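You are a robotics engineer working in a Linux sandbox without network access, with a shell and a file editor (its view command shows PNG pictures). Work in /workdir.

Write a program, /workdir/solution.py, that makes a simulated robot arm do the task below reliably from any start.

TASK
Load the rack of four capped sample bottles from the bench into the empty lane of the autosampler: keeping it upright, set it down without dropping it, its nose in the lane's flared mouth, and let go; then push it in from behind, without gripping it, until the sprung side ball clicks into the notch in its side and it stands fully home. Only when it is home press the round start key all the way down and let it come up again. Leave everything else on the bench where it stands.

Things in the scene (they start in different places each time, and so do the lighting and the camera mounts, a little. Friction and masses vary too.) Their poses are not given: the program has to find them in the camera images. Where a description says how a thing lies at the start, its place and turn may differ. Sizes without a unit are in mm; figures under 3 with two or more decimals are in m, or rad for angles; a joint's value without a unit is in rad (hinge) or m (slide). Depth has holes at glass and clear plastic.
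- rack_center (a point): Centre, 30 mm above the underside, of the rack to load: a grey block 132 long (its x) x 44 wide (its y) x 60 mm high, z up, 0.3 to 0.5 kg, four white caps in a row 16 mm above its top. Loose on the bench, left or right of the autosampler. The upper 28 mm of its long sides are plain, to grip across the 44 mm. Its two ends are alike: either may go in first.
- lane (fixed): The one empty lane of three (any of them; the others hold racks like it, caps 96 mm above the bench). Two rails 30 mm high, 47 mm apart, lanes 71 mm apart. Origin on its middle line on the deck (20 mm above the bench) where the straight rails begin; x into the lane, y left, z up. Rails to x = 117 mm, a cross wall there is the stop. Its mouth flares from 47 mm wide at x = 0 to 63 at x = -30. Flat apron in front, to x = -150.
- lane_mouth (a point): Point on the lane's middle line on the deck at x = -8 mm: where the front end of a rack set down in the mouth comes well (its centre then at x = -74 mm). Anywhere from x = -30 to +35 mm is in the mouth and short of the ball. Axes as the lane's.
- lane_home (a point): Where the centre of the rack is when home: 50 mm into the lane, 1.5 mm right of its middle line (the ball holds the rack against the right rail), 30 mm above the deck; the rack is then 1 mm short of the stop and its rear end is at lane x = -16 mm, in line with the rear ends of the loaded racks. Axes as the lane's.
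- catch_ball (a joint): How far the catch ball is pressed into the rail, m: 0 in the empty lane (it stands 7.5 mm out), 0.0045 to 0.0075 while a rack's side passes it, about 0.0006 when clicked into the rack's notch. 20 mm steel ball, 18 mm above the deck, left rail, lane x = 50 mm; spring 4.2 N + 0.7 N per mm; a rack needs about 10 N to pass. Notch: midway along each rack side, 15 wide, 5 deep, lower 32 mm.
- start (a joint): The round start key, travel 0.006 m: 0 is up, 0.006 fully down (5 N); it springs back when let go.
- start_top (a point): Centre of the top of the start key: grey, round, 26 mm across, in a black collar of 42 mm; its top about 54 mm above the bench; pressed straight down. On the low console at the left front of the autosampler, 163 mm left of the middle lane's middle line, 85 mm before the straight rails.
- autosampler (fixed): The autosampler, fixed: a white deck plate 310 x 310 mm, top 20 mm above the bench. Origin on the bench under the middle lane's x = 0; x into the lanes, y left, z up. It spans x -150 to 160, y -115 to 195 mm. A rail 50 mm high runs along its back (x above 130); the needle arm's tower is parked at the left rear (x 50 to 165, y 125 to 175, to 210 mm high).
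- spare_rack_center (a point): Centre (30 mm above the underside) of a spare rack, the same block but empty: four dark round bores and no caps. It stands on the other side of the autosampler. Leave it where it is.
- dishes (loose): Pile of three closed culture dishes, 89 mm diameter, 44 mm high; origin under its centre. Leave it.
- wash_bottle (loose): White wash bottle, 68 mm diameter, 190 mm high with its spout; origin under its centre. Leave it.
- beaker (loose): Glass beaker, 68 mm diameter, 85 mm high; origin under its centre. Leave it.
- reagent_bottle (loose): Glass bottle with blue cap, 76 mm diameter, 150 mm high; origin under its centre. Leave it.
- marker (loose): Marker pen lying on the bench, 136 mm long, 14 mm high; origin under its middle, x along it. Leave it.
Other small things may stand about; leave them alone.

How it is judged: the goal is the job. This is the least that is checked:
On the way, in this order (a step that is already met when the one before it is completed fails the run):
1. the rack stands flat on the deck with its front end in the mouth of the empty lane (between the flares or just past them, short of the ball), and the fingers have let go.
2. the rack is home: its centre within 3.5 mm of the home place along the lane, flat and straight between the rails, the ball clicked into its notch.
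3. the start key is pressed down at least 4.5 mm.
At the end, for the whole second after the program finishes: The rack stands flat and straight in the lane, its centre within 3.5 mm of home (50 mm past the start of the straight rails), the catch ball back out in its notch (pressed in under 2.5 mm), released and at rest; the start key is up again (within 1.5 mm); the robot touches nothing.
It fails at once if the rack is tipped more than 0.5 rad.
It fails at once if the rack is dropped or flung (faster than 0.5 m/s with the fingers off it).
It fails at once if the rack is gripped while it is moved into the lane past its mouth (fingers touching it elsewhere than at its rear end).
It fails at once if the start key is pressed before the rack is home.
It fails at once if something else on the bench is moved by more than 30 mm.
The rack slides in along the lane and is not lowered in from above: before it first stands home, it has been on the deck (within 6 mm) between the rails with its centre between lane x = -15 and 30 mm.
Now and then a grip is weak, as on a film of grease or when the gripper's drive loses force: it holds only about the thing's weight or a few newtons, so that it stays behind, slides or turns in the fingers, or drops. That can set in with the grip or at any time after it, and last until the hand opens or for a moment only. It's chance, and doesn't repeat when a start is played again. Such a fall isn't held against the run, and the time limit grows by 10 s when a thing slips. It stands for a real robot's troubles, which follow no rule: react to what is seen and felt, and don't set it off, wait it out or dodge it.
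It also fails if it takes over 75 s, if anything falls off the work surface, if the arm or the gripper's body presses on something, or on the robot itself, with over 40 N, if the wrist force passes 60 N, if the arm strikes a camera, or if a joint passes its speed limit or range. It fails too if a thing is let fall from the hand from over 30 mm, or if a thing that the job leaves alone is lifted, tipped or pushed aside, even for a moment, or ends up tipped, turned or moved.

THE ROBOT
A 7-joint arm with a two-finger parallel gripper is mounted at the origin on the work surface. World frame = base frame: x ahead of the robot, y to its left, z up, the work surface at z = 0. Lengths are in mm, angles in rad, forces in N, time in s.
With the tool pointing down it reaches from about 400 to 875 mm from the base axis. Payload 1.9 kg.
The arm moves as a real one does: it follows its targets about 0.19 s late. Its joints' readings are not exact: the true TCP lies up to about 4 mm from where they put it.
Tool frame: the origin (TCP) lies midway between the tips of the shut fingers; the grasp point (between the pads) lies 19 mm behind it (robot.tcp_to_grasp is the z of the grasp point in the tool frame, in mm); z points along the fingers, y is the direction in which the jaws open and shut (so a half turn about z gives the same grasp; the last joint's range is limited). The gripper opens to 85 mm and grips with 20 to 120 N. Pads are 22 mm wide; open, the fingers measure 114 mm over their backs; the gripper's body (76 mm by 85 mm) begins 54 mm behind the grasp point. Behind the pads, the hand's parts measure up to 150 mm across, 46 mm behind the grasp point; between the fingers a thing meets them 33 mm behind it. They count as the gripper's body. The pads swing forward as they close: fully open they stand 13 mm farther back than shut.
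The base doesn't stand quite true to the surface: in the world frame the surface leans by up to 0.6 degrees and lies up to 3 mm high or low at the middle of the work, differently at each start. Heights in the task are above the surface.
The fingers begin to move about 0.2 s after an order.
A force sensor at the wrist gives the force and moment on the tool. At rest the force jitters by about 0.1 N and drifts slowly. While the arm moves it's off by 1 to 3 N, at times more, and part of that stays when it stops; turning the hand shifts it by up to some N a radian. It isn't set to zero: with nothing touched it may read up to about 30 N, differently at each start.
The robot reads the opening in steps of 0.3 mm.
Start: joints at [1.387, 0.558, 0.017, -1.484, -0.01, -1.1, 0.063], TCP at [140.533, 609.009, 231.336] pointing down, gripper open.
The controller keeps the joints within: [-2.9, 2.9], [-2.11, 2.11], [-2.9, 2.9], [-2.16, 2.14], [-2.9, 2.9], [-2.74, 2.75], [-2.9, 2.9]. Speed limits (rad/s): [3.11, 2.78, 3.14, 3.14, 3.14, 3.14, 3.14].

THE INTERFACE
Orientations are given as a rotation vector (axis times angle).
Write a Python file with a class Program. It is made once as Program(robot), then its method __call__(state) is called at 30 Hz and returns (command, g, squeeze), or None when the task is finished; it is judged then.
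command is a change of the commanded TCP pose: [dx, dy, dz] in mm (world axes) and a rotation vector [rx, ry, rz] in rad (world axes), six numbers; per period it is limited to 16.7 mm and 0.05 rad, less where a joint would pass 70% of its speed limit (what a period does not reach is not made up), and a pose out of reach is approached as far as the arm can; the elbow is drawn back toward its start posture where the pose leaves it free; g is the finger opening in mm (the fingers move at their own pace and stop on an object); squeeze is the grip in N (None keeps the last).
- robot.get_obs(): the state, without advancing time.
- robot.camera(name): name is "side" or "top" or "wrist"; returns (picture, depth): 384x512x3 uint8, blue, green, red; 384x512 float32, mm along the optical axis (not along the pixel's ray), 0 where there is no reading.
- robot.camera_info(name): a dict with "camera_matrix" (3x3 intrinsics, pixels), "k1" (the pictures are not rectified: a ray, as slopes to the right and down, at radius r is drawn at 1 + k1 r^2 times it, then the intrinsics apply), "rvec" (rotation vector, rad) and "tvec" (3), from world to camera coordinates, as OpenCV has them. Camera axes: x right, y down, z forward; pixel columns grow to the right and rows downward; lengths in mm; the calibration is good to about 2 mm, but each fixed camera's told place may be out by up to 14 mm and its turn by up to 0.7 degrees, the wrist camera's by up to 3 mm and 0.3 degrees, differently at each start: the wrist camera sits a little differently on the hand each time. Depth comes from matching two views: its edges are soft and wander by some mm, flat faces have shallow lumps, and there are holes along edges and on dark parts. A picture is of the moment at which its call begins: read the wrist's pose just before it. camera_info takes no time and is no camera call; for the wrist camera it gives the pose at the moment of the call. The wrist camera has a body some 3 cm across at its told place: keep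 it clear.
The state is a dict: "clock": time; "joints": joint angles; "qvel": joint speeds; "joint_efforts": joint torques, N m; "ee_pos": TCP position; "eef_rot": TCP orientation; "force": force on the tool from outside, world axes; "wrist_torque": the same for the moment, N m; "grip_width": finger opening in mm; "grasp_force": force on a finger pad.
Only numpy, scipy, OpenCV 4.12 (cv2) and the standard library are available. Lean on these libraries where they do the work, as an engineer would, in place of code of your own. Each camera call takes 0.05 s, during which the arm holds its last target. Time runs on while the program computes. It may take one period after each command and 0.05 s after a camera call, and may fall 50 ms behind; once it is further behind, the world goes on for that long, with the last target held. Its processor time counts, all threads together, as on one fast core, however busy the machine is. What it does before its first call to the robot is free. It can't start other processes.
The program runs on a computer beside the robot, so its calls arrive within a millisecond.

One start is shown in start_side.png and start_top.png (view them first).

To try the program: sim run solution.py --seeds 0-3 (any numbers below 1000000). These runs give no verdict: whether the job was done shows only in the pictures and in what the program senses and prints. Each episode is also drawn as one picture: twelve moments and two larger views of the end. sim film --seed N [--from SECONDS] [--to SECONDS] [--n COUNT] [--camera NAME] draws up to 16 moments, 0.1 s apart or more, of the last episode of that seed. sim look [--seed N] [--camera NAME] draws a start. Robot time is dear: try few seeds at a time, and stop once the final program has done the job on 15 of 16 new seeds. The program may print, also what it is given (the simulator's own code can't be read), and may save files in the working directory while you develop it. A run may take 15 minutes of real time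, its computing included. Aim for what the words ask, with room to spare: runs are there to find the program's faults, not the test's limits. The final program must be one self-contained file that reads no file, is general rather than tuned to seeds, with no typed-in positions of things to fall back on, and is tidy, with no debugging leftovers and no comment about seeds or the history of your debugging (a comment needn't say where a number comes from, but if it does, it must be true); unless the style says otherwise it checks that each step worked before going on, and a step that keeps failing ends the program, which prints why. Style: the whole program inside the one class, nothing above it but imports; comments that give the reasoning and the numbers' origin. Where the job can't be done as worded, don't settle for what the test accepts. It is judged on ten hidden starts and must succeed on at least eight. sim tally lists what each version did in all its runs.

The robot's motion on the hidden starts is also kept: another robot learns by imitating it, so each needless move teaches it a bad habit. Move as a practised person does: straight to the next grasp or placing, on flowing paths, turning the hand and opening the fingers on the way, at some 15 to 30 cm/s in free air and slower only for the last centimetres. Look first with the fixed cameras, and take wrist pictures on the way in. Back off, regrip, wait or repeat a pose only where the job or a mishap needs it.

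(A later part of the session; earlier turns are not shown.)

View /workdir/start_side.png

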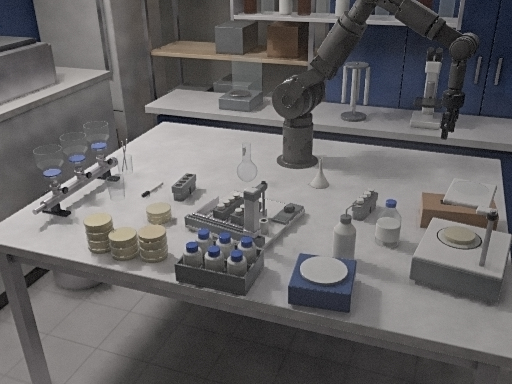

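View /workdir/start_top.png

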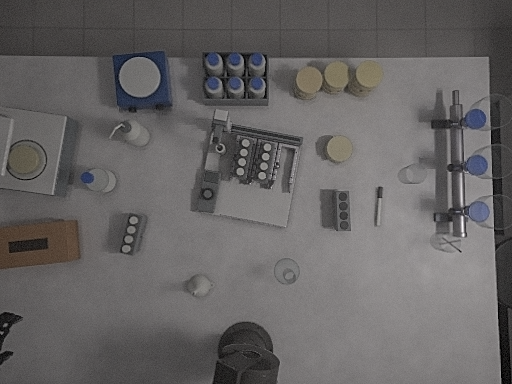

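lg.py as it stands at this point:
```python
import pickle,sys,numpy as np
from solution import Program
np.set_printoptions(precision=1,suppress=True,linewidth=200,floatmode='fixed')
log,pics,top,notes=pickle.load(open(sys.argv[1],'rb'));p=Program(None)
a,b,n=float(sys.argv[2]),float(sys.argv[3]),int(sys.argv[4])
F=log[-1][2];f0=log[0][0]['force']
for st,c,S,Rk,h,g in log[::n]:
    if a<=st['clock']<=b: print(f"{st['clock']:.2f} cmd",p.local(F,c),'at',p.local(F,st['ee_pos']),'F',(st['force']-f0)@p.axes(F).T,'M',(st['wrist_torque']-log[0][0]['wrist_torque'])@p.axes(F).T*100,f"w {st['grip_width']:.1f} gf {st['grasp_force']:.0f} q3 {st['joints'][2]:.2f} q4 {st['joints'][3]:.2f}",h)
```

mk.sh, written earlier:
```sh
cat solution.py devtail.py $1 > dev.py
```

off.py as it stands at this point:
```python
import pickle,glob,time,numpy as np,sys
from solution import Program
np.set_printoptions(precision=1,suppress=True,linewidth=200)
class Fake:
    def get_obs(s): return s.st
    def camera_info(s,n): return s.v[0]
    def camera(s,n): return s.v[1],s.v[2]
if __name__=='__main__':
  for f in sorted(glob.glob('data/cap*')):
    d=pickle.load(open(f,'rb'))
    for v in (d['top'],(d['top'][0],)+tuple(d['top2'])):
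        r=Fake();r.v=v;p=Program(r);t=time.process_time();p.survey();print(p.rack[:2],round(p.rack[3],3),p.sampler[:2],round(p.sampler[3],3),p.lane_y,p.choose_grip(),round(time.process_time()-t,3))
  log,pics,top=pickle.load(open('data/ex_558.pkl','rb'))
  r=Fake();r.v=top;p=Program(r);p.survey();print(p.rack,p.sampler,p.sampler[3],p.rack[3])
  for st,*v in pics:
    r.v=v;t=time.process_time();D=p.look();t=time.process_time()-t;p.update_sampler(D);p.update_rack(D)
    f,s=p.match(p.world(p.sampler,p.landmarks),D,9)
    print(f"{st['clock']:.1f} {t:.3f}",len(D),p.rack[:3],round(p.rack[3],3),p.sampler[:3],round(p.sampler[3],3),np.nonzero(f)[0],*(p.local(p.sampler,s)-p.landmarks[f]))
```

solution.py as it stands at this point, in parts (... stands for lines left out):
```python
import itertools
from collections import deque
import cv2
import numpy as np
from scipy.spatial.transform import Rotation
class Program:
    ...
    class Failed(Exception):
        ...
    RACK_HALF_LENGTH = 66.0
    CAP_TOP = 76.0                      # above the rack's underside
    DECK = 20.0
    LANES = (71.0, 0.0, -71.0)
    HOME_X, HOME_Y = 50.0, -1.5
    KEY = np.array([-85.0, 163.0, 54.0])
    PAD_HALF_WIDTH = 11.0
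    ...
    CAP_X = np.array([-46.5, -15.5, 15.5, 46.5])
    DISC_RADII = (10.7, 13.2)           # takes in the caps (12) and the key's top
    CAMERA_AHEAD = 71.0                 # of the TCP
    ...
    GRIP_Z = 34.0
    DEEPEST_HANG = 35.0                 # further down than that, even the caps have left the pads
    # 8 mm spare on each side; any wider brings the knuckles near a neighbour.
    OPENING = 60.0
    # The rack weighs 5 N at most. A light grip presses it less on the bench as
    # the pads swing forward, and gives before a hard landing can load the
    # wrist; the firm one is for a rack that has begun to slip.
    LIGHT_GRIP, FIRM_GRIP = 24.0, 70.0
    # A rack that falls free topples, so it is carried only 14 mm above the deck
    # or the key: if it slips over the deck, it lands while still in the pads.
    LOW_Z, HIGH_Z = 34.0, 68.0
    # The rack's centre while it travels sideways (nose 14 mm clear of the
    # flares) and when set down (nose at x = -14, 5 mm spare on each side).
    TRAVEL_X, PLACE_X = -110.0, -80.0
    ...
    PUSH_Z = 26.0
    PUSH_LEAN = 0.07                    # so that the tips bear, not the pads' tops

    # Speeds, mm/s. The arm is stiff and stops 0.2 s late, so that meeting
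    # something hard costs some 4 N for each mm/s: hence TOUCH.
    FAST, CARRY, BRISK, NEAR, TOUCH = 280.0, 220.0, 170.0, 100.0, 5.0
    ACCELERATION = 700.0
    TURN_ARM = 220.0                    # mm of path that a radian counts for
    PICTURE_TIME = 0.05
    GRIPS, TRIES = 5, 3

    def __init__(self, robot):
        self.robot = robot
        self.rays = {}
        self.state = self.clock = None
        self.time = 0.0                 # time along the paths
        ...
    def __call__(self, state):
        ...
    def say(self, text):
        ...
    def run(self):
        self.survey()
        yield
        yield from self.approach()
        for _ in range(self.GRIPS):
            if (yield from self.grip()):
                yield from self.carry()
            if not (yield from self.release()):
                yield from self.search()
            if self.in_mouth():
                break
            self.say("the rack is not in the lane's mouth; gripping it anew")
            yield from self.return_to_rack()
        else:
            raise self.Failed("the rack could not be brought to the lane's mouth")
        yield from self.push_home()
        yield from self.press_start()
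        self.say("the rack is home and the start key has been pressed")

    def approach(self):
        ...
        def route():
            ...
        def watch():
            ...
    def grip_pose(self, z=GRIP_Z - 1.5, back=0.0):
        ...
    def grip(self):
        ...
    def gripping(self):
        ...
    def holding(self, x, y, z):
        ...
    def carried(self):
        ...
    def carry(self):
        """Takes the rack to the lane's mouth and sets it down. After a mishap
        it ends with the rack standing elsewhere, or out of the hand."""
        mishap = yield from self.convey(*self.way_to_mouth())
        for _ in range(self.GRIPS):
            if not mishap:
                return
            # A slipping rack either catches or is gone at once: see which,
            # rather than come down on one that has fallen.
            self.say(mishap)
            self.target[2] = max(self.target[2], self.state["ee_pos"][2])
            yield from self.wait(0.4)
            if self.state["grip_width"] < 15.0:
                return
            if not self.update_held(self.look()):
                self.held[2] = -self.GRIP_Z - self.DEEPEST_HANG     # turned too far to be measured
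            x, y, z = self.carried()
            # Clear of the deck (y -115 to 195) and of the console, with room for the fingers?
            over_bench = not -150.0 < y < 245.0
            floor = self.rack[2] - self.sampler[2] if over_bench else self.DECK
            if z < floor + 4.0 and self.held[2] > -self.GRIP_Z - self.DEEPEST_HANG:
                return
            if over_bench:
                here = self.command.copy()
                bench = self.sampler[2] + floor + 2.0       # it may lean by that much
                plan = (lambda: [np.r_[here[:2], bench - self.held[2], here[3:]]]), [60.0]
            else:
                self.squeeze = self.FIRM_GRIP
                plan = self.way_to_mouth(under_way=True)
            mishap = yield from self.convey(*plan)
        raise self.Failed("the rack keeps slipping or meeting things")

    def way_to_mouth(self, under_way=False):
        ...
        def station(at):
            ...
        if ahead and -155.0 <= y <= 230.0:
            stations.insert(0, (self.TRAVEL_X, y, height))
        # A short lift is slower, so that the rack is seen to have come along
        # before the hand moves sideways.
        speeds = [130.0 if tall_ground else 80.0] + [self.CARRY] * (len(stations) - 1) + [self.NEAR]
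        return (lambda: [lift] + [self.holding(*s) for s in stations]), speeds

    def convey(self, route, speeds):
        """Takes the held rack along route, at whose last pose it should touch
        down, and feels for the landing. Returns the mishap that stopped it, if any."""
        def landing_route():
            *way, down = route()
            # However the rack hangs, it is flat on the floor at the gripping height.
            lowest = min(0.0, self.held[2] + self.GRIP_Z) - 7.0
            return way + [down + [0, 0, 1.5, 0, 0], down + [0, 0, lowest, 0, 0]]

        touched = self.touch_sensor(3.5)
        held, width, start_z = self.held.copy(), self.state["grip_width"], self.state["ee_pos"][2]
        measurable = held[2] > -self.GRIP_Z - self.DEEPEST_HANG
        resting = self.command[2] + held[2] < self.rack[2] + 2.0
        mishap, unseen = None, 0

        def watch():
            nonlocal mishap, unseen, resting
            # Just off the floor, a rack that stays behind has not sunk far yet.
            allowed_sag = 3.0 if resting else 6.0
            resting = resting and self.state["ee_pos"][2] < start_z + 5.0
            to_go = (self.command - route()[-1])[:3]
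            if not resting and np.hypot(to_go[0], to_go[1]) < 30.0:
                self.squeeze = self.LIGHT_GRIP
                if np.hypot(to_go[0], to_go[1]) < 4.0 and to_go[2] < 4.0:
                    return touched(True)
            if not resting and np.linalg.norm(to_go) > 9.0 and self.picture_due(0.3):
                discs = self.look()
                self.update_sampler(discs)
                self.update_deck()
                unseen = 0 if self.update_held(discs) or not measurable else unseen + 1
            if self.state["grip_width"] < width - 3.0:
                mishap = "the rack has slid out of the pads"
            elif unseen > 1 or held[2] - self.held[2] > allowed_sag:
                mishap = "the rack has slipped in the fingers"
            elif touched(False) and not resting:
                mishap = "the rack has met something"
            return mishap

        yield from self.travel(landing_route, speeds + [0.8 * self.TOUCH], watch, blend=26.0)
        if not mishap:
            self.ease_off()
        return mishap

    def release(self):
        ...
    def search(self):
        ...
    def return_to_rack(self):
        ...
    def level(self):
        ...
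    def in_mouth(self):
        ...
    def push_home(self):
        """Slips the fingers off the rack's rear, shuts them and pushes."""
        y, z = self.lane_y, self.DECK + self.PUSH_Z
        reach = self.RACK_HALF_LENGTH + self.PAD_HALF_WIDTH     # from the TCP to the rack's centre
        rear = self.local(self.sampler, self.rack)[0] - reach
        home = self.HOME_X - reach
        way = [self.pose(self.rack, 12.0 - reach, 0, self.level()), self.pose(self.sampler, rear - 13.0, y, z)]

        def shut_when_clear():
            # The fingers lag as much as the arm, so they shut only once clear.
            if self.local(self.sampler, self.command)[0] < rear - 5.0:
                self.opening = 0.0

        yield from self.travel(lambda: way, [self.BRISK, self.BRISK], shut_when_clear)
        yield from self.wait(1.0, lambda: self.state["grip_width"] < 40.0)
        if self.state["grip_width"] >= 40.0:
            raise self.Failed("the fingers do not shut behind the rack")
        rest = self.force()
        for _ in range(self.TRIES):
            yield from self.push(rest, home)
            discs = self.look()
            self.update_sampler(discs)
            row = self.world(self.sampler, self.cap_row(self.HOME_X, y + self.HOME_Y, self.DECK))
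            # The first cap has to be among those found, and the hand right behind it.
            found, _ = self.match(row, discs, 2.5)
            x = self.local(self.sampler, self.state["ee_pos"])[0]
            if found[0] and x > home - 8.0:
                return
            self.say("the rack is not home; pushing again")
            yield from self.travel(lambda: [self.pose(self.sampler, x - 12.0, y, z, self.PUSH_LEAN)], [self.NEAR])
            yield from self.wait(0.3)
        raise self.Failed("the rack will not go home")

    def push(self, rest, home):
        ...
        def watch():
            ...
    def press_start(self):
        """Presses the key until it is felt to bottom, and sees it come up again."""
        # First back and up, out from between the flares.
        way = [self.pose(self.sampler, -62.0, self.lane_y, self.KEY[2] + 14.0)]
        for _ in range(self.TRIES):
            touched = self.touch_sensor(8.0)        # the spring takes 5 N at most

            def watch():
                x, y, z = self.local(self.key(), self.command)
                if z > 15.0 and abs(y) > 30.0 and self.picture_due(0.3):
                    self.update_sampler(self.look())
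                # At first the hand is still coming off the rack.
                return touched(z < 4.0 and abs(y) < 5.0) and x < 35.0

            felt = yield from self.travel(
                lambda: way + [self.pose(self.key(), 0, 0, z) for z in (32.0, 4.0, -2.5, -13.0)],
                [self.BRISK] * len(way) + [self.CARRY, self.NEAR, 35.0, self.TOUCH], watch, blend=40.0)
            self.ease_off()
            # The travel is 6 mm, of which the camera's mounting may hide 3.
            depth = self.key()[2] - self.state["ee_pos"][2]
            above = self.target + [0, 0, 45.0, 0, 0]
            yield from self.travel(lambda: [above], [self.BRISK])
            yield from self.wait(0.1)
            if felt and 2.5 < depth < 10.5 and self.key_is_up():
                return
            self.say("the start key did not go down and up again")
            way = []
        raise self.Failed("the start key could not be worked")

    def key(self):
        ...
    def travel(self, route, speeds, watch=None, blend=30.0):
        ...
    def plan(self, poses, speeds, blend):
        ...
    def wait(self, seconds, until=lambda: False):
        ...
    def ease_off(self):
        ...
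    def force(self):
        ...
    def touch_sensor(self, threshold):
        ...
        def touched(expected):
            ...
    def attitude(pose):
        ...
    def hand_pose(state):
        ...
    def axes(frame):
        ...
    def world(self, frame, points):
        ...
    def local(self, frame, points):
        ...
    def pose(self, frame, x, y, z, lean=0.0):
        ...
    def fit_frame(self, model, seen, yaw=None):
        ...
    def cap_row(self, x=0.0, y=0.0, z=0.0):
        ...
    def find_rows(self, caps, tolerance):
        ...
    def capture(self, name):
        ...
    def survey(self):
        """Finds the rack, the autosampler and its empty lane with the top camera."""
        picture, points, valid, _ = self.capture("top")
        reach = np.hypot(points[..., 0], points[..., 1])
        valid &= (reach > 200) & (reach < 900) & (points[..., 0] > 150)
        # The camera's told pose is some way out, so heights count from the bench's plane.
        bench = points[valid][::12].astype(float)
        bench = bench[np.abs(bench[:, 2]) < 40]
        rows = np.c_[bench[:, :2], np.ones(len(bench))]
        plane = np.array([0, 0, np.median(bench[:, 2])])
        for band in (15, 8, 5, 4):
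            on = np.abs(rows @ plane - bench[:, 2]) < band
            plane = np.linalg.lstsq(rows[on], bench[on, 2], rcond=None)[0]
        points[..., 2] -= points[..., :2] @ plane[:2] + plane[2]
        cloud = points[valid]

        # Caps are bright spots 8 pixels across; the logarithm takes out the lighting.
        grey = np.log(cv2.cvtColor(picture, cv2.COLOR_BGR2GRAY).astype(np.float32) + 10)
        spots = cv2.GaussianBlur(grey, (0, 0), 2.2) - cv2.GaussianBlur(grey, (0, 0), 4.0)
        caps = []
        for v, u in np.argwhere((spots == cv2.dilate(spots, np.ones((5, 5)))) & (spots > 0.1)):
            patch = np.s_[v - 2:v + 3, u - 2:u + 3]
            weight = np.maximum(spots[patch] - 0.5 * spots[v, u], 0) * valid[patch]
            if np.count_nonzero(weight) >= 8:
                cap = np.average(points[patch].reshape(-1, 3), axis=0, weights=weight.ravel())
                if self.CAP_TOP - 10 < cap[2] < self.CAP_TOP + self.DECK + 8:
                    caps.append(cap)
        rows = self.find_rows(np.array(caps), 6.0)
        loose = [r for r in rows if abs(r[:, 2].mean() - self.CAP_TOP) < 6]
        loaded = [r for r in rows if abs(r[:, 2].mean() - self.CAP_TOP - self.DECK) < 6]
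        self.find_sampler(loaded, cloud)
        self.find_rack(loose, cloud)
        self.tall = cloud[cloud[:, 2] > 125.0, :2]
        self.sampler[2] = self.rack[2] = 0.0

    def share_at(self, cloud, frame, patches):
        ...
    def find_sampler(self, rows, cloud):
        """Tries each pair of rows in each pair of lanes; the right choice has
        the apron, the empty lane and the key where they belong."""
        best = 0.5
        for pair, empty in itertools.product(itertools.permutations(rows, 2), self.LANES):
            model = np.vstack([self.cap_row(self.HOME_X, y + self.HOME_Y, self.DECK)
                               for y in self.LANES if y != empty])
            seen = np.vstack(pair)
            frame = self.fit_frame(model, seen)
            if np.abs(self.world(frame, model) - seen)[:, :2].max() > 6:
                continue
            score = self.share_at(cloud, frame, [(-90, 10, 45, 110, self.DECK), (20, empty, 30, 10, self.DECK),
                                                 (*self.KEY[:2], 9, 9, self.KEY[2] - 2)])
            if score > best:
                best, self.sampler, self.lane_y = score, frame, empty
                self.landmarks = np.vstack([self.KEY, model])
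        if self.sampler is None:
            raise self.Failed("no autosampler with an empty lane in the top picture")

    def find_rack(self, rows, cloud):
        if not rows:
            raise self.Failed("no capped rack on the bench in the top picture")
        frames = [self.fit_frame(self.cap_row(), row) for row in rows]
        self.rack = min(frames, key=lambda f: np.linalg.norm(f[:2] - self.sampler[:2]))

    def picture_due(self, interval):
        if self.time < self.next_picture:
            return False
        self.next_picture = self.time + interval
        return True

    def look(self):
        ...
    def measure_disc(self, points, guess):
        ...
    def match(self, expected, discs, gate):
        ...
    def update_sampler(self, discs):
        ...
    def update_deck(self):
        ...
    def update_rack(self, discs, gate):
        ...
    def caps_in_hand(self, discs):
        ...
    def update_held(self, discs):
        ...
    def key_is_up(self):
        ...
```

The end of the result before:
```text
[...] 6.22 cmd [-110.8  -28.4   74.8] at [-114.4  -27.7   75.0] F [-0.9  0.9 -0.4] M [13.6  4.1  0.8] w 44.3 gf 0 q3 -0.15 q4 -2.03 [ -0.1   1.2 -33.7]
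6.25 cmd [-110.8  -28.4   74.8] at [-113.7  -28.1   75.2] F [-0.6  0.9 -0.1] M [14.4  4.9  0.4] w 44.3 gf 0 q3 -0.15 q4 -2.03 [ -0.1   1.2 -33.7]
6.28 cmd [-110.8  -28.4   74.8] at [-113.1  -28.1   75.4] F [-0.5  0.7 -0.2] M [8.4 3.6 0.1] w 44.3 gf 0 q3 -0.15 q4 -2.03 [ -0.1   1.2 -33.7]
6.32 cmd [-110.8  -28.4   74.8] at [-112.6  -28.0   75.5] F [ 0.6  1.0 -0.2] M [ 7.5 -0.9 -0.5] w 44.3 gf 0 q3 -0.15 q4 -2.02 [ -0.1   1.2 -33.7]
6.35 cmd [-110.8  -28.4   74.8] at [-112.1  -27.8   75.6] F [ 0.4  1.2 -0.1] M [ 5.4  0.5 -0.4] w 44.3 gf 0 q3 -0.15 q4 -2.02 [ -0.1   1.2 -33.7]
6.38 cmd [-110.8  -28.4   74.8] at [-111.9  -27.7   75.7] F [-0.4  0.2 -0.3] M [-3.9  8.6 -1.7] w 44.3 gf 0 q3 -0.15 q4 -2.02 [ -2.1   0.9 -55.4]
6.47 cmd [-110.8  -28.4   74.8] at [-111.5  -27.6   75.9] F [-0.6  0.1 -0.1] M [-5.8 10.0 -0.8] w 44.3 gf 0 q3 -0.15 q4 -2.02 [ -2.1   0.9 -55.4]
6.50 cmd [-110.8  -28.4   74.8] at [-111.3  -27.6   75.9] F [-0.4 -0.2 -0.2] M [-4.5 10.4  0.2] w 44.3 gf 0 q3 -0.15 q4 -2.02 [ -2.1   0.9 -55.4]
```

```bash
cd /workdir; sh mk.sh; sim run dev.py --seeds 7; python3 lg.py data/run_523_-389.pkl 6.1 6.6 1| cut -c1-155
```

```text
seed 7: ran (17.55 s)
  peaks (forces smoothed over 0.04 s; joint_speed as a share of its limit): {'wrist_N': 24.86, 'joint_speed': 0.21}
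  printed:
    16.2 s: the rack is home and the start key has been pressed
    /workdir/data/run_523_-389.pkl lane 71.0
    ground clr 13.7 tip clr 14.2 held z -33.4..-34.5 peaks [(6.1, 19), (9.9, 26), (12.4, 24), (13.3, 16), (15.7, 17)] flare clearance 4.6 q3max 0.34 late 0
seed 7 drawn, picture: /workdir/pics/film_38_7.png
1 run
6.10 cmd [ -27.9 -385.1   34.5] at [ -27.8 -385.2   30.3] F [-3.9  2.5 18.4] M [77.4 58.8 -7.8] w 43.6 gf 27 q3 -0.10 q4 -1.53 [ -0.0  -0.0 -34.5]
6.13 cmd [ -27.9 -385.1   37.1] at [ -27.7 -385.3   30.3] F [-3.0  1.5 12.8] M [54.2 48.7 -8.3] w 43.6 gf 26 q3 -0.10 q4 -1.53 [ -0.0  -0.0 -34.5]
6.17 cmd [ -27.9 -385.1   39.8] at [ -27.7 -385.3   30.3] F [ 0.0 -0.1 10.0] M [18.9 -6.3 -7.8] w 43.6 gf 26 q3 -0.09 q4 -1.53 [ -0.0  -0.0 -34.5]
6.20 cmd [ -27.9 -385.1   42.5] at [ -27.7 -385.2   30.3] F [ 1.0 -1.1  2.7] M [-10.3 -18.4 -10.8] w 43.6 gf 25 q3 -0.09 q4 -1.53 [ -0.0  -0.0 -34.5]
6.23 cmd [ -27.9 -385.1   45.1] at [ -27.9 -385.0   30.4] F [-0.6  0.0 -3.6] M [ 0.8  3.2 -8.4] w 43.6 gf 25 q3 -0.09 q4 -1.53 [ -0.0  -0.0 -34.5]
6.27 cmd [ -27.9 -385.1   47.8] at [ -27.8 -384.8   30.9] F [-0.6  0.1 -3.4] M [ 3.1  4.2 -7.9] w 43.6 gf 25 q3 -0.09 q4 -1.53 [ -0.0  -0.0 -34.5]
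6.30 cmd [ -27.9 -385.1   50.5] at [ -27.8 -384.7   32.1] F [-0.7 -0.6 -3.8] M [-1.6 -1.8 -7.5] w 43.6 gf 25 q3 -0.09 q4 -1.53 [ -0.0  -0.0 -34.5]
6.33 cmd [ -28.0 -384.9   53.5] at [ -28.1 -384.5   34.0] F [-0.2 -0.2 -3.6] M [-0.3 -1.8 -8.8] w 43.6 gf 25 q3 -0.09 q4 -1.53 [ -0.0  -0.0 -34.5]
6.37 cmd [ -28.9 -382.1   61.3] at [ -28.4 -384.3   36.4] F [-0.0  0.2 -3.8] M [ 1.0  1.3 -8.4] w 43.6 gf 25 q3 -0.09 q4 -1.53 [  1.0   0.8 -33.6]
6.45 cmd [ -29.7 -380.1   63.5] at [ -28.8 -384.2   43.9] F [ 0.2  0.2 -3.0] M [-0.2  2.1 -8.7] w 43.6 gf 25 q3 -0.09 q4 -1.53 [  1.0   0.8 -33.6]
6.48 cmd [ -30.6 -377.5   65.2] at [ -28.8 -384.2   46.9] F [-0.4 -0.0 -2.4] M [-0.6 -1.2 -9.1] w 43.6 gf 25 q3 -0.08 q4 -1.53 [  1.0   0.8 -33.6]
6.52 cmd [ -31.8 -374.2   66.3] at [ -28.9 -384.1   49.7] F [-0.6 -0.4 -3.7] M [-2.1  0.4 -7.6] w 43.6 gf 25 q3 -0.08 q4 -1.53 [  1.0   0.8 -33.6]
6.55 cmd [ -33.3 -370.1   66.8] at [ -28.9 -383.9   52.9] F [-0.4  0.3 -3.8] M [ 2.8  1.9 -9.1] w 43.6 gf 25 q3 -0.08 q4 -1.53 [  1.0   0.8 -33.6]
6.58 cmd [ -35.1 -365.1   66.8] at [ -28.8 -383.9   56.3] F [ 0.7 -0.6 -3.0] M [-4.1 -7.7 -9.0] w 43.6 gf 25 q3 -0.08 q4 -1.53 [  1.0   0.8 -33.6]
```

```bash
cd /workdir; python3 - <<'E'
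s=open('solution.py').read()
def rep(a,b):
    global s
    assert s.count(a)==1,(a,s.count(a)); s=s.replace(a,b)
rep("24.0, 70.0","24.0, 50.0")
rep("GRIPS, TRIES = 5, 3","GRIPS, TRIES = 6, 3                 # attempts at the carry, and at each other step")
rep("        mishap = yield from self.convey(*self.way_to_mouth())","        mishap = yield from self.convey(*self.way_to_mouth(), resting=True)")
rep("                self.squeeze = self.FIRM_GRIP\n                plan","                plan")
rep("            self.say(mishap)\n","            self.say(mishap)\n            self.squeeze = self.FIRM_GRIP\n")
rep("def convey(self, route, speeds):","def convey(self, route, speeds, resting=False):")
rep("""        down, and feels for the landing. Returns the mishap that stopped it, if any.\"\"\"""","""        down, and feels for the landing. resting: the rack is yet to be lifted.
        Returns the mishap that stopped the move, if any.\"\"\"""")
rep("        resting = self.command[2] + held[2] < self.rack[2] + 2.0\n","")
rep("""            if not resting and np.hypot(to_go[0], to_go[1]) < 30.0:
                self.squeeze = self.LIGHT_GRIP
                if np.hypot(to_go[0], to_go[1]) < 4.0 and to_go[2] < 4.0:
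                    return touched(True)
""","""            if not resting and np.hypot(to_go[0], to_go[1]) < 4.0 and to_go[2] < 4.0:
                return touched(True)
            # The pads' force sags as soon as the rack begins to slide.
            if self.state["grasp_force"] < self.LIGHT_GRIP - 1.0:
                self.squeeze = self.FIRM_GRIP
""")
rep("""        self.survey()
        yield
        yield from self.approach()""","""        for _ in range(self.TRIES):
            missing = self.survey()
            yield
            if not missing:
                break
        else:
            raise self.Failed(f"the top camera shows no {missing}")
        yield from self.approach()""")
rep('''its empty lane with the top camera."""''','''its empty lane with the top camera.
        Returns what it could not find, if anything."""''')
rep("""        self.find_sampler(loaded, cloud)
        self.find_rack(loose, cloud)
        self.tall = cloud[cloud[:, 2] > 125.0, :2]
        self.sampler[2] = self.rack[2] = 0.0
""","""        if not self.find_sampler(loaded, cloud):
            return "autosampler with an empty lane"
        if not self.find_rack(loose, cloud):
            return "capped rack on the bench"
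        self.sampler[2] = self.rack[2] = 0.0
        # At the grip the camera's underside is about 160 mm above the bench.
        self.tall = cloud[cloud[:, 2] > 125.0, :2]
        return None
""")
a=s.index("        if self.sampler is None:");b=s.index("    def picture_due")
s=s[:a]+'''        return best > 0.5

    def find_rack(self, rows, cloud):
        """The rack is the row with bare bench around it, unlike bottles in a crate."""
        best = 0.4
        for row in rows:
            frame = self.fit_frame(self.cap_row(), row)
            x, y, _ = np.abs(self.local(frame, cloud)).T
            around = (x < 100) & (y < 55) & ((x > 78) | (y > 34))
            bare = np.count_nonzero(cloud[around, 2] < 10) / max(np.count_nonzero(around), 1)
            if bare > best:
                best, self.rack = bare, frame
        return best > 0.4

'''+s[b:]
rep("""        self.say("the rack is home and the start key has been pressed")\n""","")
rep("""            found, _ = self.match(row, discs, 2.5)""","""            found, seen = self.match(row, discs, 2.5)""")
rep("""x > home - 8.0:
                return""","""x > home - 8.0:
                self.say(f"the rack is home, {np.linalg.norm(seen[0] - row[0]):.1f} mm from its place")
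                return""")
rep("""self.key_is_up():
                return""","""self.key_is_up():
                self.say(f"the start key bottomed {depth:.1f} mm down and is up again")
                return""")
open('solution.py','w').write(s)
s=open('off.py').read()
s=s[:s.index("  log,pics,top=")].replace("p=Program(r);t=","p=Program(r);p.clock=0;t=").replace("p.survey();","print(p.survey());").replace("p.choose_grip(),","")
open('off.py','w').write(s)
E
python3 off.py | paste - -; cat solution.py
```

```text
None	[474.4 256. ] -0.116 [574.9 -49.1] -0.168 -71.0 0.048
None	[474.4 256. ] -0.119 [575.  -49.2] -0.167 -71.0 0.06
None	[ 414.8 -264.5] -0.352 [555.2 -62.5] 0.032 71.0 0.066
None	[ 414.8 -264.4] -0.347 [555.1 -62.5] 0.033 71.0 0.065
None	[ 411.  -344.5] -0.353 [596.7 -50.8] -0.203 -71.0 0.077
None	[ 410.9 -344.6] -0.353 [596.6 -51. ] -0.201 -71.0 0.108
None	[ 373.3 -248.6] -0.151 [569.4  13.3] 0.177 0.0 0.098
None	[ 373.4 -248.7] -0.149 [569.4  13.3] 0.177 0.0 0.108
None	[ 406.2 -237.4] 0.134 [600.7 -28.9] -0.177 0.0 0.086
None	[ 406.3 -237.5] 0.132 [600.7 -28.8] -0.177 0.0 0.059
None	[441.2 433.5] 0.037 [597.1 -15.4] -0.096 -71.0 0.066
None	[441.2 433.4] 0.037 [597.3 -15.6] -0.094 -71.0 0.064
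import itertools
from collections import deque

import cv2
import numpy as np
from scipy.spatial.transform import Rotation


class Program:
    """Loads the rack into the empty lane, pushes it home and presses start.

    The top camera gives the layout to within some 25 mm. Wrist pictures taken
    on the way refine it from the flat round tops of the caps and the key, and
    watch the rack in the hand. Contacts are found with the wrist force.

    A frame is [x, y, z, yaw]. A hand pose is [x, y, z, yaw, lean]: the fingers
    point down, yaw is the heading of the camera's side of the hand, and a
    positive lean puts the fingertips ahead of the wrist. Units: mm, rad, N, s.
    """

    class Failed(Exception):
        """A step that cannot be made to work."""

    # From the task's description.
    RACK_HALF_LENGTH = 66.0
    CAP_TOP = 76.0                      # above the rack's underside
    DECK = 20.0
    LANES = (71.0, 0.0, -71.0)
    HOME_X, HOME_Y = 50.0, -1.5
    KEY = np.array([-85.0, 163.0, 54.0])
    PAD_HALF_WIDTH = 11.0
    # Measured in the pictures.
    CAP_X = np.array([-46.5, -15.5, 15.5, 46.5])
    DISC_RADII = (10.7, 13.2)           # takes in the caps (12) and the key's top
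    CAMERA_AHEAD = 71.0                 # of the TCP

    # TCP above the rack's underside: the pads lie on the plain upper 28 mm
    # and the caps stay 10 mm short of the palm.
    GRIP_Z = 34.0
    DEEPEST_HANG = 35.0                 # further down than that, even the caps have left the pads
    # 8 mm spare on each side; any wider brings the knuckles near a neighbour.
    OPENING = 60.0
    # The rack weighs 5 N at most. A light grip presses it less on the bench as
    # the pads swing forward, and gives before a hard landing can load the
    # wrist; the firm one is for a rack that has begun to slip.
    LIGHT_GRIP, FIRM_GRIP = 24.0, 50.0
    # A rack that falls free topples, so it is carried only 14 mm above the deck
    # or the key: if it slips over the deck, it lands while still in the pads.
    LOW_Z, HIGH_Z = 34.0, 68.0
    # The rack's centre while it travels sideways (nose 14 mm clear of the
    # flares) and when set down (nose at x = -14, 5 mm spare on each side).
    TRAVEL_X, PLACE_X = -110.0, -80.0
    # TCP above the deck for the push: low enough not to tip the rack over the
    # ball (18 mm), high enough that only the pads are level with the rack.
    PUSH_Z = 26.0
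    PUSH_LEAN = 0.07                    # so that the tips bear, not the pads' tops

    # Speeds, mm/s. The arm is stiff and stops 0.2 s late, so that meeting
    # something hard costs some 4 N for each mm/s: hence TOUCH.
    FAST, CARRY, BRISK, NEAR, TOUCH = 280.0, 220.0, 170.0, 100.0, 5.0
    ACCELERATION = 700.0
    TURN_ARM = 220.0                    # mm of path that a radian counts for
    PICTURE_TIME = 0.05
    GRIPS, TRIES = 6, 3                 # attempts at the carry, and at each other step

    def __init__(self, robot):
        self.robot = robot
        self.rays = {}
        self.state = self.clock = None
        self.time = 0.0                 # time along the paths
        self.next_picture = 0.0
        self.forces = deque(maxlen=8)
        self.target = self.command = None
        self.opening, self.squeeze = self.OPENING, self.LIGHT_GRIP
        self.rack = self.sampler = None             # frames, at their undersides
        self.rack_seen = self.sampler_seen = False  # by the wrist camera
        self.lane_y = None
        self.landmarks = None           # key and loaded caps in the sampler's frame
        self.key_z = None               # world height of the key's top, as last seen
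        self.tall = None                # x, y of whatever reaches up near the camera
        self.held = None                # rack's underside centre in the hand's frame
        self.view = None                # world points of the last wrist picture
        self.job = self.run()

    def __call__(self, state):
        if self.state is None:
            self.command = self.hand_pose(state)
            self.target = self.command.copy()
        else:
            # Time lost in a long computation is not made up with a jump.
            self.time += np.clip(state["clock"] - self.clock, 0.0, 0.05)
        self.state, self.clock = state, state["clock"]
        self.forces.append(np.array(state["force"]))
        try:
            next(self.job)
        except StopIteration:
            return None
        except self.Failed as why:
            self.say(f"giving up, {why}")
            return None
        # Stay under the controller's limits, so that its pose remains known.
        step = self.target - self.command
        step /= max(1.0, np.linalg.norm(step[:3]) / 16.0, np.linalg.norm(step[3:]) / 0.045)
        turn = self.attitude(self.command + step) * self.attitude(self.command).inv()
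        self.command = self.command + step
        return np.r_[step[:3], turn.as_rotvec()], self.opening, self.squeeze

    def say(self, text):
        print(f"{self.clock:.1f} s: {text}")

    # ------------------------------------------------------------------ the job
    # The steps are generators that yield once per control period.

    def run(self):
        for _ in range(self.TRIES):
            missing = self.survey()
            yield
            if not missing:
                break
        else:
            raise self.Failed(f"the top camera shows no {missing}")
        yield from self.approach()
        for _ in range(self.GRIPS):
            if (yield from self.grip()):
                yield from self.carry()
            if not (yield from self.release()):
                yield from self.search()
            if self.in_mouth():
                break
            self.say("the rack is not in the lane's mouth; gripping it anew")
            yield from self.return_to_rack()
        else:
            raise self.Failed("the rack could not be brought to the lane's mouth")
        yield from self.push_home()
        yield from self.press_start()

    def approach(self):
        """From the start to the rack's sides, looking on the way."""
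        # For a rack on the right, swing over the apron: the straight line passes
        # too near the base, and from up there the lanes are in view.
        across = self.local(self.sampler, self.rack)[1] < 0

        def route():
            way = [self.pose(self.sampler, -85.0, 120.0, 195.0)] if across else []
            return way + [self.grip_pose(175.0, back=35.0), self.grip_pose(90.0), self.grip_pose()]

        def watch():
            here = self.state["ee_pos"]
            near = min(np.linalg.norm((here - place)[:2])
                       for place in (self.rack[:3], self.world(self.sampler, [-85.0, 60.0, 0])))
            if near < 170.0 and here[2] - self.rack[2] > 125.0 and self.picture_due(0.3):
                discs = self.look()
                self.update_sampler(discs)
                self.update_rack(discs, 45.0)
            return self.command[2] - self.rack[2] < 115.0 and not self.rack_seen

        speeds = [self.FAST] * (1 + across) + [self.BRISK, self.NEAR]
        if (yield from self.travel(route, speeds, watch, blend=120.0)):
            yield from self.search()
            yield from self.return_to_rack()

    def grip_pose(self, z=GRIP_Z - 1.5, back=0.0):
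        """At the rack's middle, unless that puts the camera near something tall:
        15 mm for the camera's body and 33 for a thin spout that depth may miss."""
        for x in (0.0, -8.0, -16.0, -24.0):
            camera = self.world(self.rack, [x + self.CAMERA_AHEAD, 0, 0])[:2]
            if not np.any(np.linalg.norm(self.tall - camera, axis=1) < 48.0):
                break
        return self.pose(self.rack, x - back, 0, z)

    def grip(self):
        """Closes on the rack, rising a little as the pads swing forward."""
        self.opening = 0.0
        risen = self.command + [0, 0, 2.0, 0, 0]
        self.held = self.local(risen, self.rack)
        yield from self.travel(lambda: [risen], [2 * self.TOUCH])
        yield from self.wait(0.5, self.gripping)
        if not self.gripping():
            self.say("the fingers have no firm hold of the rack")
        return self.gripping()

    def gripping(self):
        return abs(self.state["grip_width"] - 44.0) < 4.0 and self.state["grasp_force"] > 10.0

    def holding(self, x, y, z):
        """Hand pose that puts the held rack at x, y, z of the sampler's frame."""
        return self.pose(self.sampler, *(np.array([x, y, z]) - self.held))

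    def carried(self):
        """Where the command is taking the held rack, in the sampler's frame."""
        return self.local(self.sampler, self.world(self.command, self.held))

    def carry(self):
        """Takes the rack to the lane's mouth and sets it down. After a mishap
        it ends with the rack standing elsewhere, or out of the hand."""
        mishap = yield from self.convey(*self.way_to_mouth(), resting=True)
        for _ in range(self.GRIPS):
            if not mishap:
                return
            # A slipping rack either catches or is gone at once: see which,
            # rather than come down on one that has fallen.
            self.say(mishap)
            self.squeeze = self.FIRM_GRIP
            self.target[2] = max(self.target[2], self.state["ee_pos"][2])
            yield from self.wait(0.4)
            if self.state["grip_width"] < 15.0:
                return
            if not self.update_held(self.look()):
                self.held[2] = -self.GRIP_Z - self.DEEPEST_HANG     # turned too far to be measured
            x, y, z = self.carried()
            # Clear of the deck (y -115 to 195) and of the console, with room for the fingers?
            over_bench = not -150.0 < y < 245.0
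            floor = self.rack[2] - self.sampler[2] if over_bench else self.DECK
            if z < floor + 4.0 and self.held[2] > -self.GRIP_Z - self.DEEPEST_HANG:
                return
            if over_bench:
                here = self.command.copy()
                bench = self.sampler[2] + floor + 2.0       # it may lean by that much
                plan = (lambda: [np.r_[here[:2], bench - self.held[2], here[3:]]]), [60.0]
            else:
                plan = self.way_to_mouth(under_way=True)
            mishap = yield from self.convey(*plan)
        raise self.Failed("the rack keeps slipping or meeting things")

    def way_to_mouth(self, under_way=False):
        """Route and speeds: up, across in front of the lanes, forward and down."""
        x, y, z = self.carried()
        mouth = (self.PLACE_X, self.lane_y, self.DECK)
        if under_way and abs(y - self.lane_y) < 3.0 and x > self.TRAVEL_X:
            return (lambda: [self.holding(*mouth)]), [60.0]
        ahead = x > self.TRAVEL_X + 8.0
        tall_ground = y > 105.0 or (ahead and y > -145.0)       # the console, or the rails
        height = max(self.HIGH_Z if tall_ground else self.LOW_Z, z)
        lift = self.command + [0, 0, max(height - z, 1.0), 0, 0]

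        def station(at):
            """On the line to the lane but behind the flares, gliding down past the key."""
            behind = max(self.TRAVEL_X - x, 0.0) * (at - self.lane_y) / (y - self.lane_y + 1e-6)
            glide = self.HIGH_Z - 0.5 * (115.0 - at)
            return self.TRAVEL_X - behind, at, np.clip(glide, self.LOW_Z, height)

        # A rack that stands well forward is drawn back before it passes the
        # needle's tower (y to 175) or the right lane's rail (y from -110).
        if y > 0:
            marks = [at for at in [220.0] * int(ahead) + [115.0, 47.0] if self.lane_y < at < y - 10.0]
        else:
            marks = [-145.0] if y < -155.0 else []
        stations = [station(at) for at in marks + [self.lane_y]] + [mouth]
        if ahead and -155.0 <= y <= 230.0:
            stations.insert(0, (self.TRAVEL_X, y, height))
        # A short lift is slower, so that the rack is seen to have come along
        # before the hand moves sideways.
        speeds = [130.0 if tall_ground else 80.0] + [self.CARRY] * (len(stations) - 1) + [self.NEAR]
        return (lambda: [lift] + [self.holding(*s) for s in stations]), speeds

    def convey(self, route, speeds, resting=False):
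        """Takes the held rack along route, at whose last pose it should touch
        down, and feels for the landing. resting: the rack is yet to be lifted.
        Returns the mishap that stopped the move, if any."""
        def landing_route():
            *way, down = route()
            # However the rack hangs, it is flat on the floor at the gripping height.
            lowest = min(0.0, self.held[2] + self.GRIP_Z) - 7.0
            return way + [down + [0, 0, 1.5, 0, 0], down + [0, 0, lowest, 0, 0]]

        touched = self.touch_sensor(3.5)
        held, width, start_z = self.held.copy(), self.state["grip_width"], self.state["ee_pos"][2]
        measurable = held[2] > -self.GRIP_Z - self.DEEPEST_HANG
        mishap, unseen = None, 0

        def watch():
            nonlocal mishap, unseen, resting
            # Just off the floor, a rack that stays behind has not sunk far yet.
            allowed_sag = 3.0 if resting else 6.0
            resting = resting and self.state["ee_pos"][2] < start_z + 5.0
            to_go = (self.command - route()[-1])[:3]
            if not resting and np.hypot(to_go[0], to_go[1]) < 4.0 and to_go[2] < 4.0:
                return touched(True)
            # The pads' force sags as soon as the rack begins to slide.
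            if self.state["grasp_force"] < self.LIGHT_GRIP - 1.0:
                self.squeeze = self.FIRM_GRIP
            if not resting and np.linalg.norm(to_go) > 9.0 and self.picture_due(0.3):
                discs = self.look()
                self.update_sampler(discs)
                self.update_deck()
                unseen = 0 if self.update_held(discs) or not measurable else unseen + 1
            if self.state["grip_width"] < width - 3.0:
                mishap = "the rack has slid out of the pads"
            elif unseen > 1 or held[2] - self.held[2] > allowed_sag:
                mishap = "the rack has slipped in the fingers"
            elif touched(False) and not resting:
                mishap = "the rack has met something"
            return mishap
< truncated lines 306-493 >
...f, seconds, until=lambda: False):
        end = self.time + seconds
        while self.time < end and not until():
            yield

    def ease_off(self):
        """After a contact, takes back the lead the command has over the arm."""
        self.target = np.r_[self.state["ee_pos"], self.command[3:]]

    def force(self):
        return np.median(self.forces, axis=0)

    def touch_sensor(self, threshold):
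        """Returns touched(expected): an upward force over threshold where a
        contact is expected, a knock from any side elsewhere. The sensor's zero
        wanders as the arm moves, so it is taken anew until contact is expected."""
        zero = self.force()

        def touched(expected):
            if not expected:
                zero[:] = self.force()
            force = self.state["force"] - zero
            return np.linalg.norm(force) > 20.0 or (expected and force[2] > threshold)
        return touched

    # ----------------------------------------------------------------- geometry

    @staticmethod
    def attitude(pose):
        return Rotation.from_euler("xyz", [np.pi, -pose[4], pose[3]])

    @staticmethod
    def hand_pose(state):
        _, pitch, yaw = Rotation.from_rotvec(state["eef_rot"]).as_euler("xyz")
        return np.r_[state["ee_pos"], yaw, -pitch]

    @staticmethod
    def axes(frame):
        c, s = np.cos(frame[3]), np.sin(frame[3])
        return np.array([[c, s, 0], [-s, c, 0], [0, 0, 1]])

    def world(self, frame, points):
        return frame[:3] + np.asarray(points) @ self.axes(frame)

    def local(self, frame, points):
        return (np.asarray(points)[..., :3] - frame[:3]) @ self.axes(frame).T

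    def pose(self, frame, x, y, z, lean=0.0):
        return np.r_[self.world(frame, [x, y, z]), frame[3], lean]

    def fit_frame(self, model, seen, yaw=None):
        """Least-squares frame that lays the model's points on those seen."""
        if yaw is None:
            a, b = [(p - p.mean(axis=0))[:, :2] @ [1, 1j] for p in (model, seen)]
            yaw = np.angle(np.vdot(a, b))
        frame = np.array([0, 0, 0, yaw])
        frame[:3] = (seen - self.world(frame, model)).mean(axis=0)
        return frame

    def cap_row(self, x=0.0, y=0.0, z=0.0):
        """Cap tops of a rack whose underside centre is at x, y, z."""
        return np.array([[x + cap, y, z + self.CAP_TOP] for cap in self.CAP_X])

    def find_rows(self, caps, tolerance):
        """Every four caps in a line at a rack's pitch, ordered away from the base."""
        rows = []
        for a, b in itertools.combinations(sorted(caps, key=lambda c: c[0]), 2):
            if abs(np.linalg.norm(b - a) - np.ptp(self.CAP_X)) < tolerance:
                gaps = np.linalg.norm(np.linspace(a, b, 4)[:, None] - caps, axis=2)
                if gaps.min(axis=1).max() < tolerance:
                    rows.append(caps[gaps.argmin(axis=1)])
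        return rows

    # ------------------------------------------------------------------- vision

    def capture(self, name):
        """Picture, world point of each pixel, mask of readings, camera's place."""
        info = self.robot.camera_info(name)
        picture, depth = self.robot.camera(name)
        self.time += self.PICTURE_TIME      # the path keeps its pace across the call
        self.clock += self.PICTURE_TIME
        if name not in self.rays:
            k = np.asarray(info["camera_matrix"])
            v, u = np.indices(depth.shape, dtype=np.float32)
            drawn = np.dstack([(u - k[0, 2]) / k[0, 0], (v - k[1, 2]) / k[1, 1]]).astype(np.float32)
            ray = drawn
            for _ in range(3):
                ray = drawn / (1 + np.float32(info["k1"]) * (ray[..., :1] ** 2 + ray[..., 1:] ** 2))
            self.rays[name] = np.dstack([ray, np.ones_like(depth)])
        to_world = cv2.Rodrigues(np.asarray(info["rvec"], float))[0].T
        place = -to_world @ np.ravel(info["tvec"])
        points = cv2.transform(self.rays[name] * depth[..., None], np.c_[to_world, place])
        return picture, points, depth > 0, place

    def survey(self):
        """Finds the rack, the autosampler and its empty lane with the top camera.
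        Returns what it could not find, if anything."""
        picture, points, valid, _ = self.capture("top")
        reach = np.hypot(points[..., 0], points[..., 1])
        valid &= (reach > 200) & (reach < 900) & (points[..., 0] > 150)
        # The camera's told pose is some way out, so heights count from the bench's plane.
        bench = points[valid][::12].astype(float)
        bench = bench[np.abs(bench[:, 2]) < 40]
        rows = np.c_[bench[:, :2], np.ones(len(bench))]
        plane = np.array([0, 0, np.median(bench[:, 2])])
        for band in (15, 8, 5, 4):
            on = np.abs(rows @ plane - bench[:, 2]) < band
            plane = np.linalg.lstsq(rows[on], bench[on, 2], rcond=None)[0]
        points[..., 2] -= points[..., :2] @ plane[:2] + plane[2]
        cloud = points[valid]

        # Caps are bright spots 8 pixels across; the logarithm takes out the lighting.
        grey = np.log(cv2.cvtColor(picture, cv2.COLOR_BGR2GRAY).astype(np.float32) + 10)
        spots = cv2.GaussianBlur(grey, (0, 0), 2.2) - cv2.GaussianBlur(grey, (0, 0), 4.0)
        caps = []
        for v, u in np.argwhere((spots == cv2.dilate(spots, np.ones((5, 5)))) & (spots > 0.1)):
            patch = np.s_[v - 2:v + 3, u - 2:u + 3]
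            weight = np.maximum(spots[patch] - 0.5 * spots[v, u], 0) * valid[patch]
            if np.count_nonzero(weight) >= 8:
                cap = np.average(points[patch].reshape(-1, 3), axis=0, weights=weight.ravel())
                if self.CAP_TOP - 10 < cap[2] < self.CAP_TOP + self.DECK + 8:
                    caps.append(cap)
        rows = self.find_rows(np.array(caps), 6.0)
        loose = [r for r in rows if abs(r[:, 2].mean() - self.CAP_TOP) < 6]
        loaded = [r for r in rows if abs(r[:, 2].mean() - self.CAP_TOP - self.DECK) < 6]
        if not self.find_sampler(loaded, cloud):
            return "autosampler with an empty lane"
        if not self.find_rack(loose, cloud):
            return "capped rack on the bench"
        self.sampler[2] = self.rack[2] = 0.0
        # At the grip the camera's underside is about 160 mm above the bench.
        self.tall = cloud[cloud[:, 2] > 125.0, :2]
        return None

    def share_at(self, cloud, frame, patches):
        """Least share, over patches (x, y, half length, half width, height),
        of the points there that lie at that height."""
        p = self.local(np.r_[frame[:2], 0, frame[3]], cloud)
        shares = []
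        for x, y, dx, dy, height in patches:
            z = p[(np.abs(p[:, 0] - x) < dx) & (np.abs(p[:, 1] - y) < dy), 2]
            shares.append(np.mean(np.abs(z - height) < 7) if len(z) else 0.0)
        return min(shares)

    def find_sampler(self, rows, cloud):
        """Tries each pair of rows in each pair of lanes; the right choice has
        the apron, the empty lane and the key where they belong."""
        best = 0.5
        for pair, empty in itertools.product(itertools.permutations(rows, 2), self.LANES):
            model = np.vstack([self.cap_row(self.HOME_X, y + self.HOME_Y, self.DECK)
                               for y in self.LANES if y != empty])
            seen = np.vstack(pair)
            frame = self.fit_frame(model, seen)
            if np.abs(self.world(frame, model) - seen)[:, :2].max() > 6:
                continue
            score = self.share_at(cloud, frame, [(-90, 10, 45, 110, self.DECK), (20, empty, 30, 10, self.DECK),
                                                 (*self.KEY[:2], 9, 9, self.KEY[2] - 2)])
            if score > best:
                best, self.sampler, self.lane_y = score, frame, empty
                self.landmarks = np.vstack([self.KEY, model])
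        return best > 0.5

    def find_rack(self, rows, cloud):
        """The rack is the row with bare bench around it, unlike bottles in a crate."""
        best = 0.4
        for row in rows:
            frame = self.fit_frame(self.cap_row(), row)
            x, y, _ = np.abs(self.local(frame, cloud)).T
            around = (x < 100) & (y < 55) & ((x > 78) | (y > 34))
            bare = np.count_nonzero(cloud[around, 2] < 10) / max(np.count_nonzero(around), 1)
            if bare > best:
                best, self.rack = bare, frame
        return best > 0.4

    def picture_due(self, interval):
        if self.time < self.next_picture:
            return False
        self.next_picture = self.time + interval
        return True

    def look(self):
        """Centres of the flat round tops, caps and key, in a wrist picture."""
        self.state = self.robot.get_obs()
        _, points, valid, camera = self.capture("wrist")
        self.view = points[::2, ::2][valid[::2, ::2]]
        # Leave out the bench, and the palm, which overhangs a held rack's caps.
        p = points[valid & (points[..., 2] > 35) & (points[..., 2] < self.state["ee_pos"][2] + 54)]
        cell, half = 2.0, 260.0
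        index = ((p[:, :2] - camera[:2] + half) / cell).astype(int)
        size = int(2 * half / cell)
        inside = (index.min(axis=1) >= 0) & (index.max(axis=1) < size)
        p, index = p[inside], index[inside]
        heights = np.zeros(size * size, np.float32)
        np.maximum.at(heights, index[:, 0] * size + index[:, 1], p[:, 2])
        heights = heights.reshape(size, size)
        heights = np.where(heights > 0, heights, cv2.medianBlur(heights, 3))
        # A top 18 mm across fits on such a disc, one 34 mm across only lower down.
        small, large = [cv2.getStructuringElement(cv2.MORPH_ELLIPSE, (n, n)) for n in (9, 17)]
        tops = cv2.erode(heights, small)
        proud = (tops > cv2.morphologyEx(heights, cv2.MORPH_OPEN, large) + 5) & (tops > cv2.dilate(tops, small) - 4)
        _, _, stats, centres = cv2.connectedComponentsWithStats(proud.astype(np.uint8))
        discs = []
        for (column, row), area in zip(centres[1:], stats[1:, cv2.CC_STAT_AREA]):
            if 3 <= area <= 50:
                disc = self.measure_disc(p, camera[:2] - half + (np.array([row, column]) + 0.5) * cell)
                if disc is not None:
                    discs.append(disc)
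        return np.reshape(discs, (-1, 3))

    def measure_disc(self, points, guess):
        """Centre of the top at guess, if its outline is a whole circle of the right size."""
        near = points[np.abs(points[:, 0] - np.float32(guess[0])) < 16]
        radius = np.linalg.norm(near[:, :2] - guess, axis=1)
        if np.count_nonzero(radius < 8) < 20:
            return None
        z = np.median(near[radius < 8, 2])
        outline = cv2.convexHull(np.ascontiguousarray(near[(radius < 15.5) & (np.abs(near[:, 2] - z) < 2.5), :2]))
        m = cv2.moments(outline)
        size = np.sqrt(m["m00"] / np.pi)
        if not self.DISC_RADII[0] < size < self.DISC_RADII[1] or cv2.minEnclosingCircle(outline)[1] > size + 1.4:
            return None
        return np.array([m["m10"] / m["m00"], m["m01"] / m["m00"], z])

    def match(self, expected, discs, gate):
        """Which expected points have a disc within gate, and those discs."""
        if not len(discs):
            return np.zeros(len(expected), bool), discs
        gaps = np.linalg.norm(expected[:, None] - discs, axis=2)
        found = gaps.min(axis=1) < gate
        return found, discs[gaps.argmin(axis=1)[found]]

    def update_sampler(self, discs):
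        # The caps repeat every 31 mm, so the first fix comes from the key or the rack.
        if not (self.sampler_seen or self.rack_seen):
            key = self.world(self.sampler, self.KEY)
            found, seen = self.match(key[None], discs[np.abs(discs[:, 2] - key[2]) < 16], 40.0)
            if not found[0]:
                return
            self.sampler[:3] += seen[0] - key
            self.rack[:3] += seen[0] - key
        found, seen = self.match(self.world(self.sampler, self.landmarks), discs, 8.0 if self.sampler_seen else 14.0)
        if found.any():
            self.sampler_seen = True
            if found[0]:
                self.key_z = seen[0, 2]
            model = self.landmarks[found]
            spread = np.linalg.norm(np.ptp(model[:, :2], axis=0))
            self.sampler = self.fit_frame(model, seen, None if spread > 120 else self.sampler[3])

    def update_deck(self):
        """The bench leans, so the deck's height is read where the rack will land."""
        x, y, z = (self.local(self.sampler, self.view) - [self.PLACE_X, self.lane_y, self.DECK]).T
        z = z[(np.abs(x) < 35.0) & (np.abs(y) < 50.0) & (np.abs(z) < 6.0)]
        if len(z) > 200:
            self.sampler[2] += np.median(z)

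    def update_rack(self, discs, gate):
        """Takes a whole row of caps within gate of the hand or the rack's last
        place for the rack, unless it is one of those already loaded."""
        for row in self.find_rows(discs, 3.0):
            frame = self.fit_frame(self.cap_row(), row)
            shift = frame[:3] - self.rack[:3]
            loaded = self.match(self.world(self.sampler, self.landmarks[1:]), row, 15.0)[0].any()
            away = min(np.linalg.norm(shift), np.linalg.norm((frame[:2] - self.command[:2])))
            if away < gate and not loaded:
                if not (self.sampler_seen or self.rack_seen):
                    self.sampler[:3] += shift
                self.rack, self.rack_seen = frame, True
                return True
        return False

    def caps_in_hand(self, discs):
        """The caps seen where the held rack's should be, or below there: their
        places in the rack's frame and in the world."""
        expected = self.world(self.hand_pose(self.state), self.cap_row(*self.held))
        below = self.state["ee_pos"][2] + self.CAP_TOP - self.GRIP_Z - discs[:, 2]
        discs = discs[(below > -15.0) & (below < 60.0)]
        flat = np.array([1.0, 1.0, 0.0])
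        gaps = np.linalg.norm((discs[:, None] - expected) * flat, axis=2)
        ours = gaps.min(axis=1) < 12.0
        return self.cap_row()[gaps.argmin(axis=1)[ours]], discs[ours]

    def update_held(self, discs):
        """Follows the rack in the hand; if it has turned, its lower end counts."""
        model, seen = self.caps_in_hand(discs)
        if len(seen) < 2:
            return False
        offsets = self.local(self.hand_pose(self.state), seen) - model
        slope, middle = np.polyfit(model[:, 0], offsets[:, 2], 1)
        self.held = offsets.mean(axis=0)
        if abs(slope) > 0.05:               # less than that is noise in the depth
            self.held[2] = middle - abs(slope) * self.RACK_HALF_LENGTH
        return True

    def key_is_up(self):
        """The fingers hide part of the key, so its height is read off the rest."""
        self.look()
        p = self.local(self.key(), self.view)
        z = p[(np.hypot(p[:, 0], p[:, 1]) < 9.0) & (p[:, 2] < 8.0), 2]
        return len(z) > 10 and np.median(z) > -3.0
```

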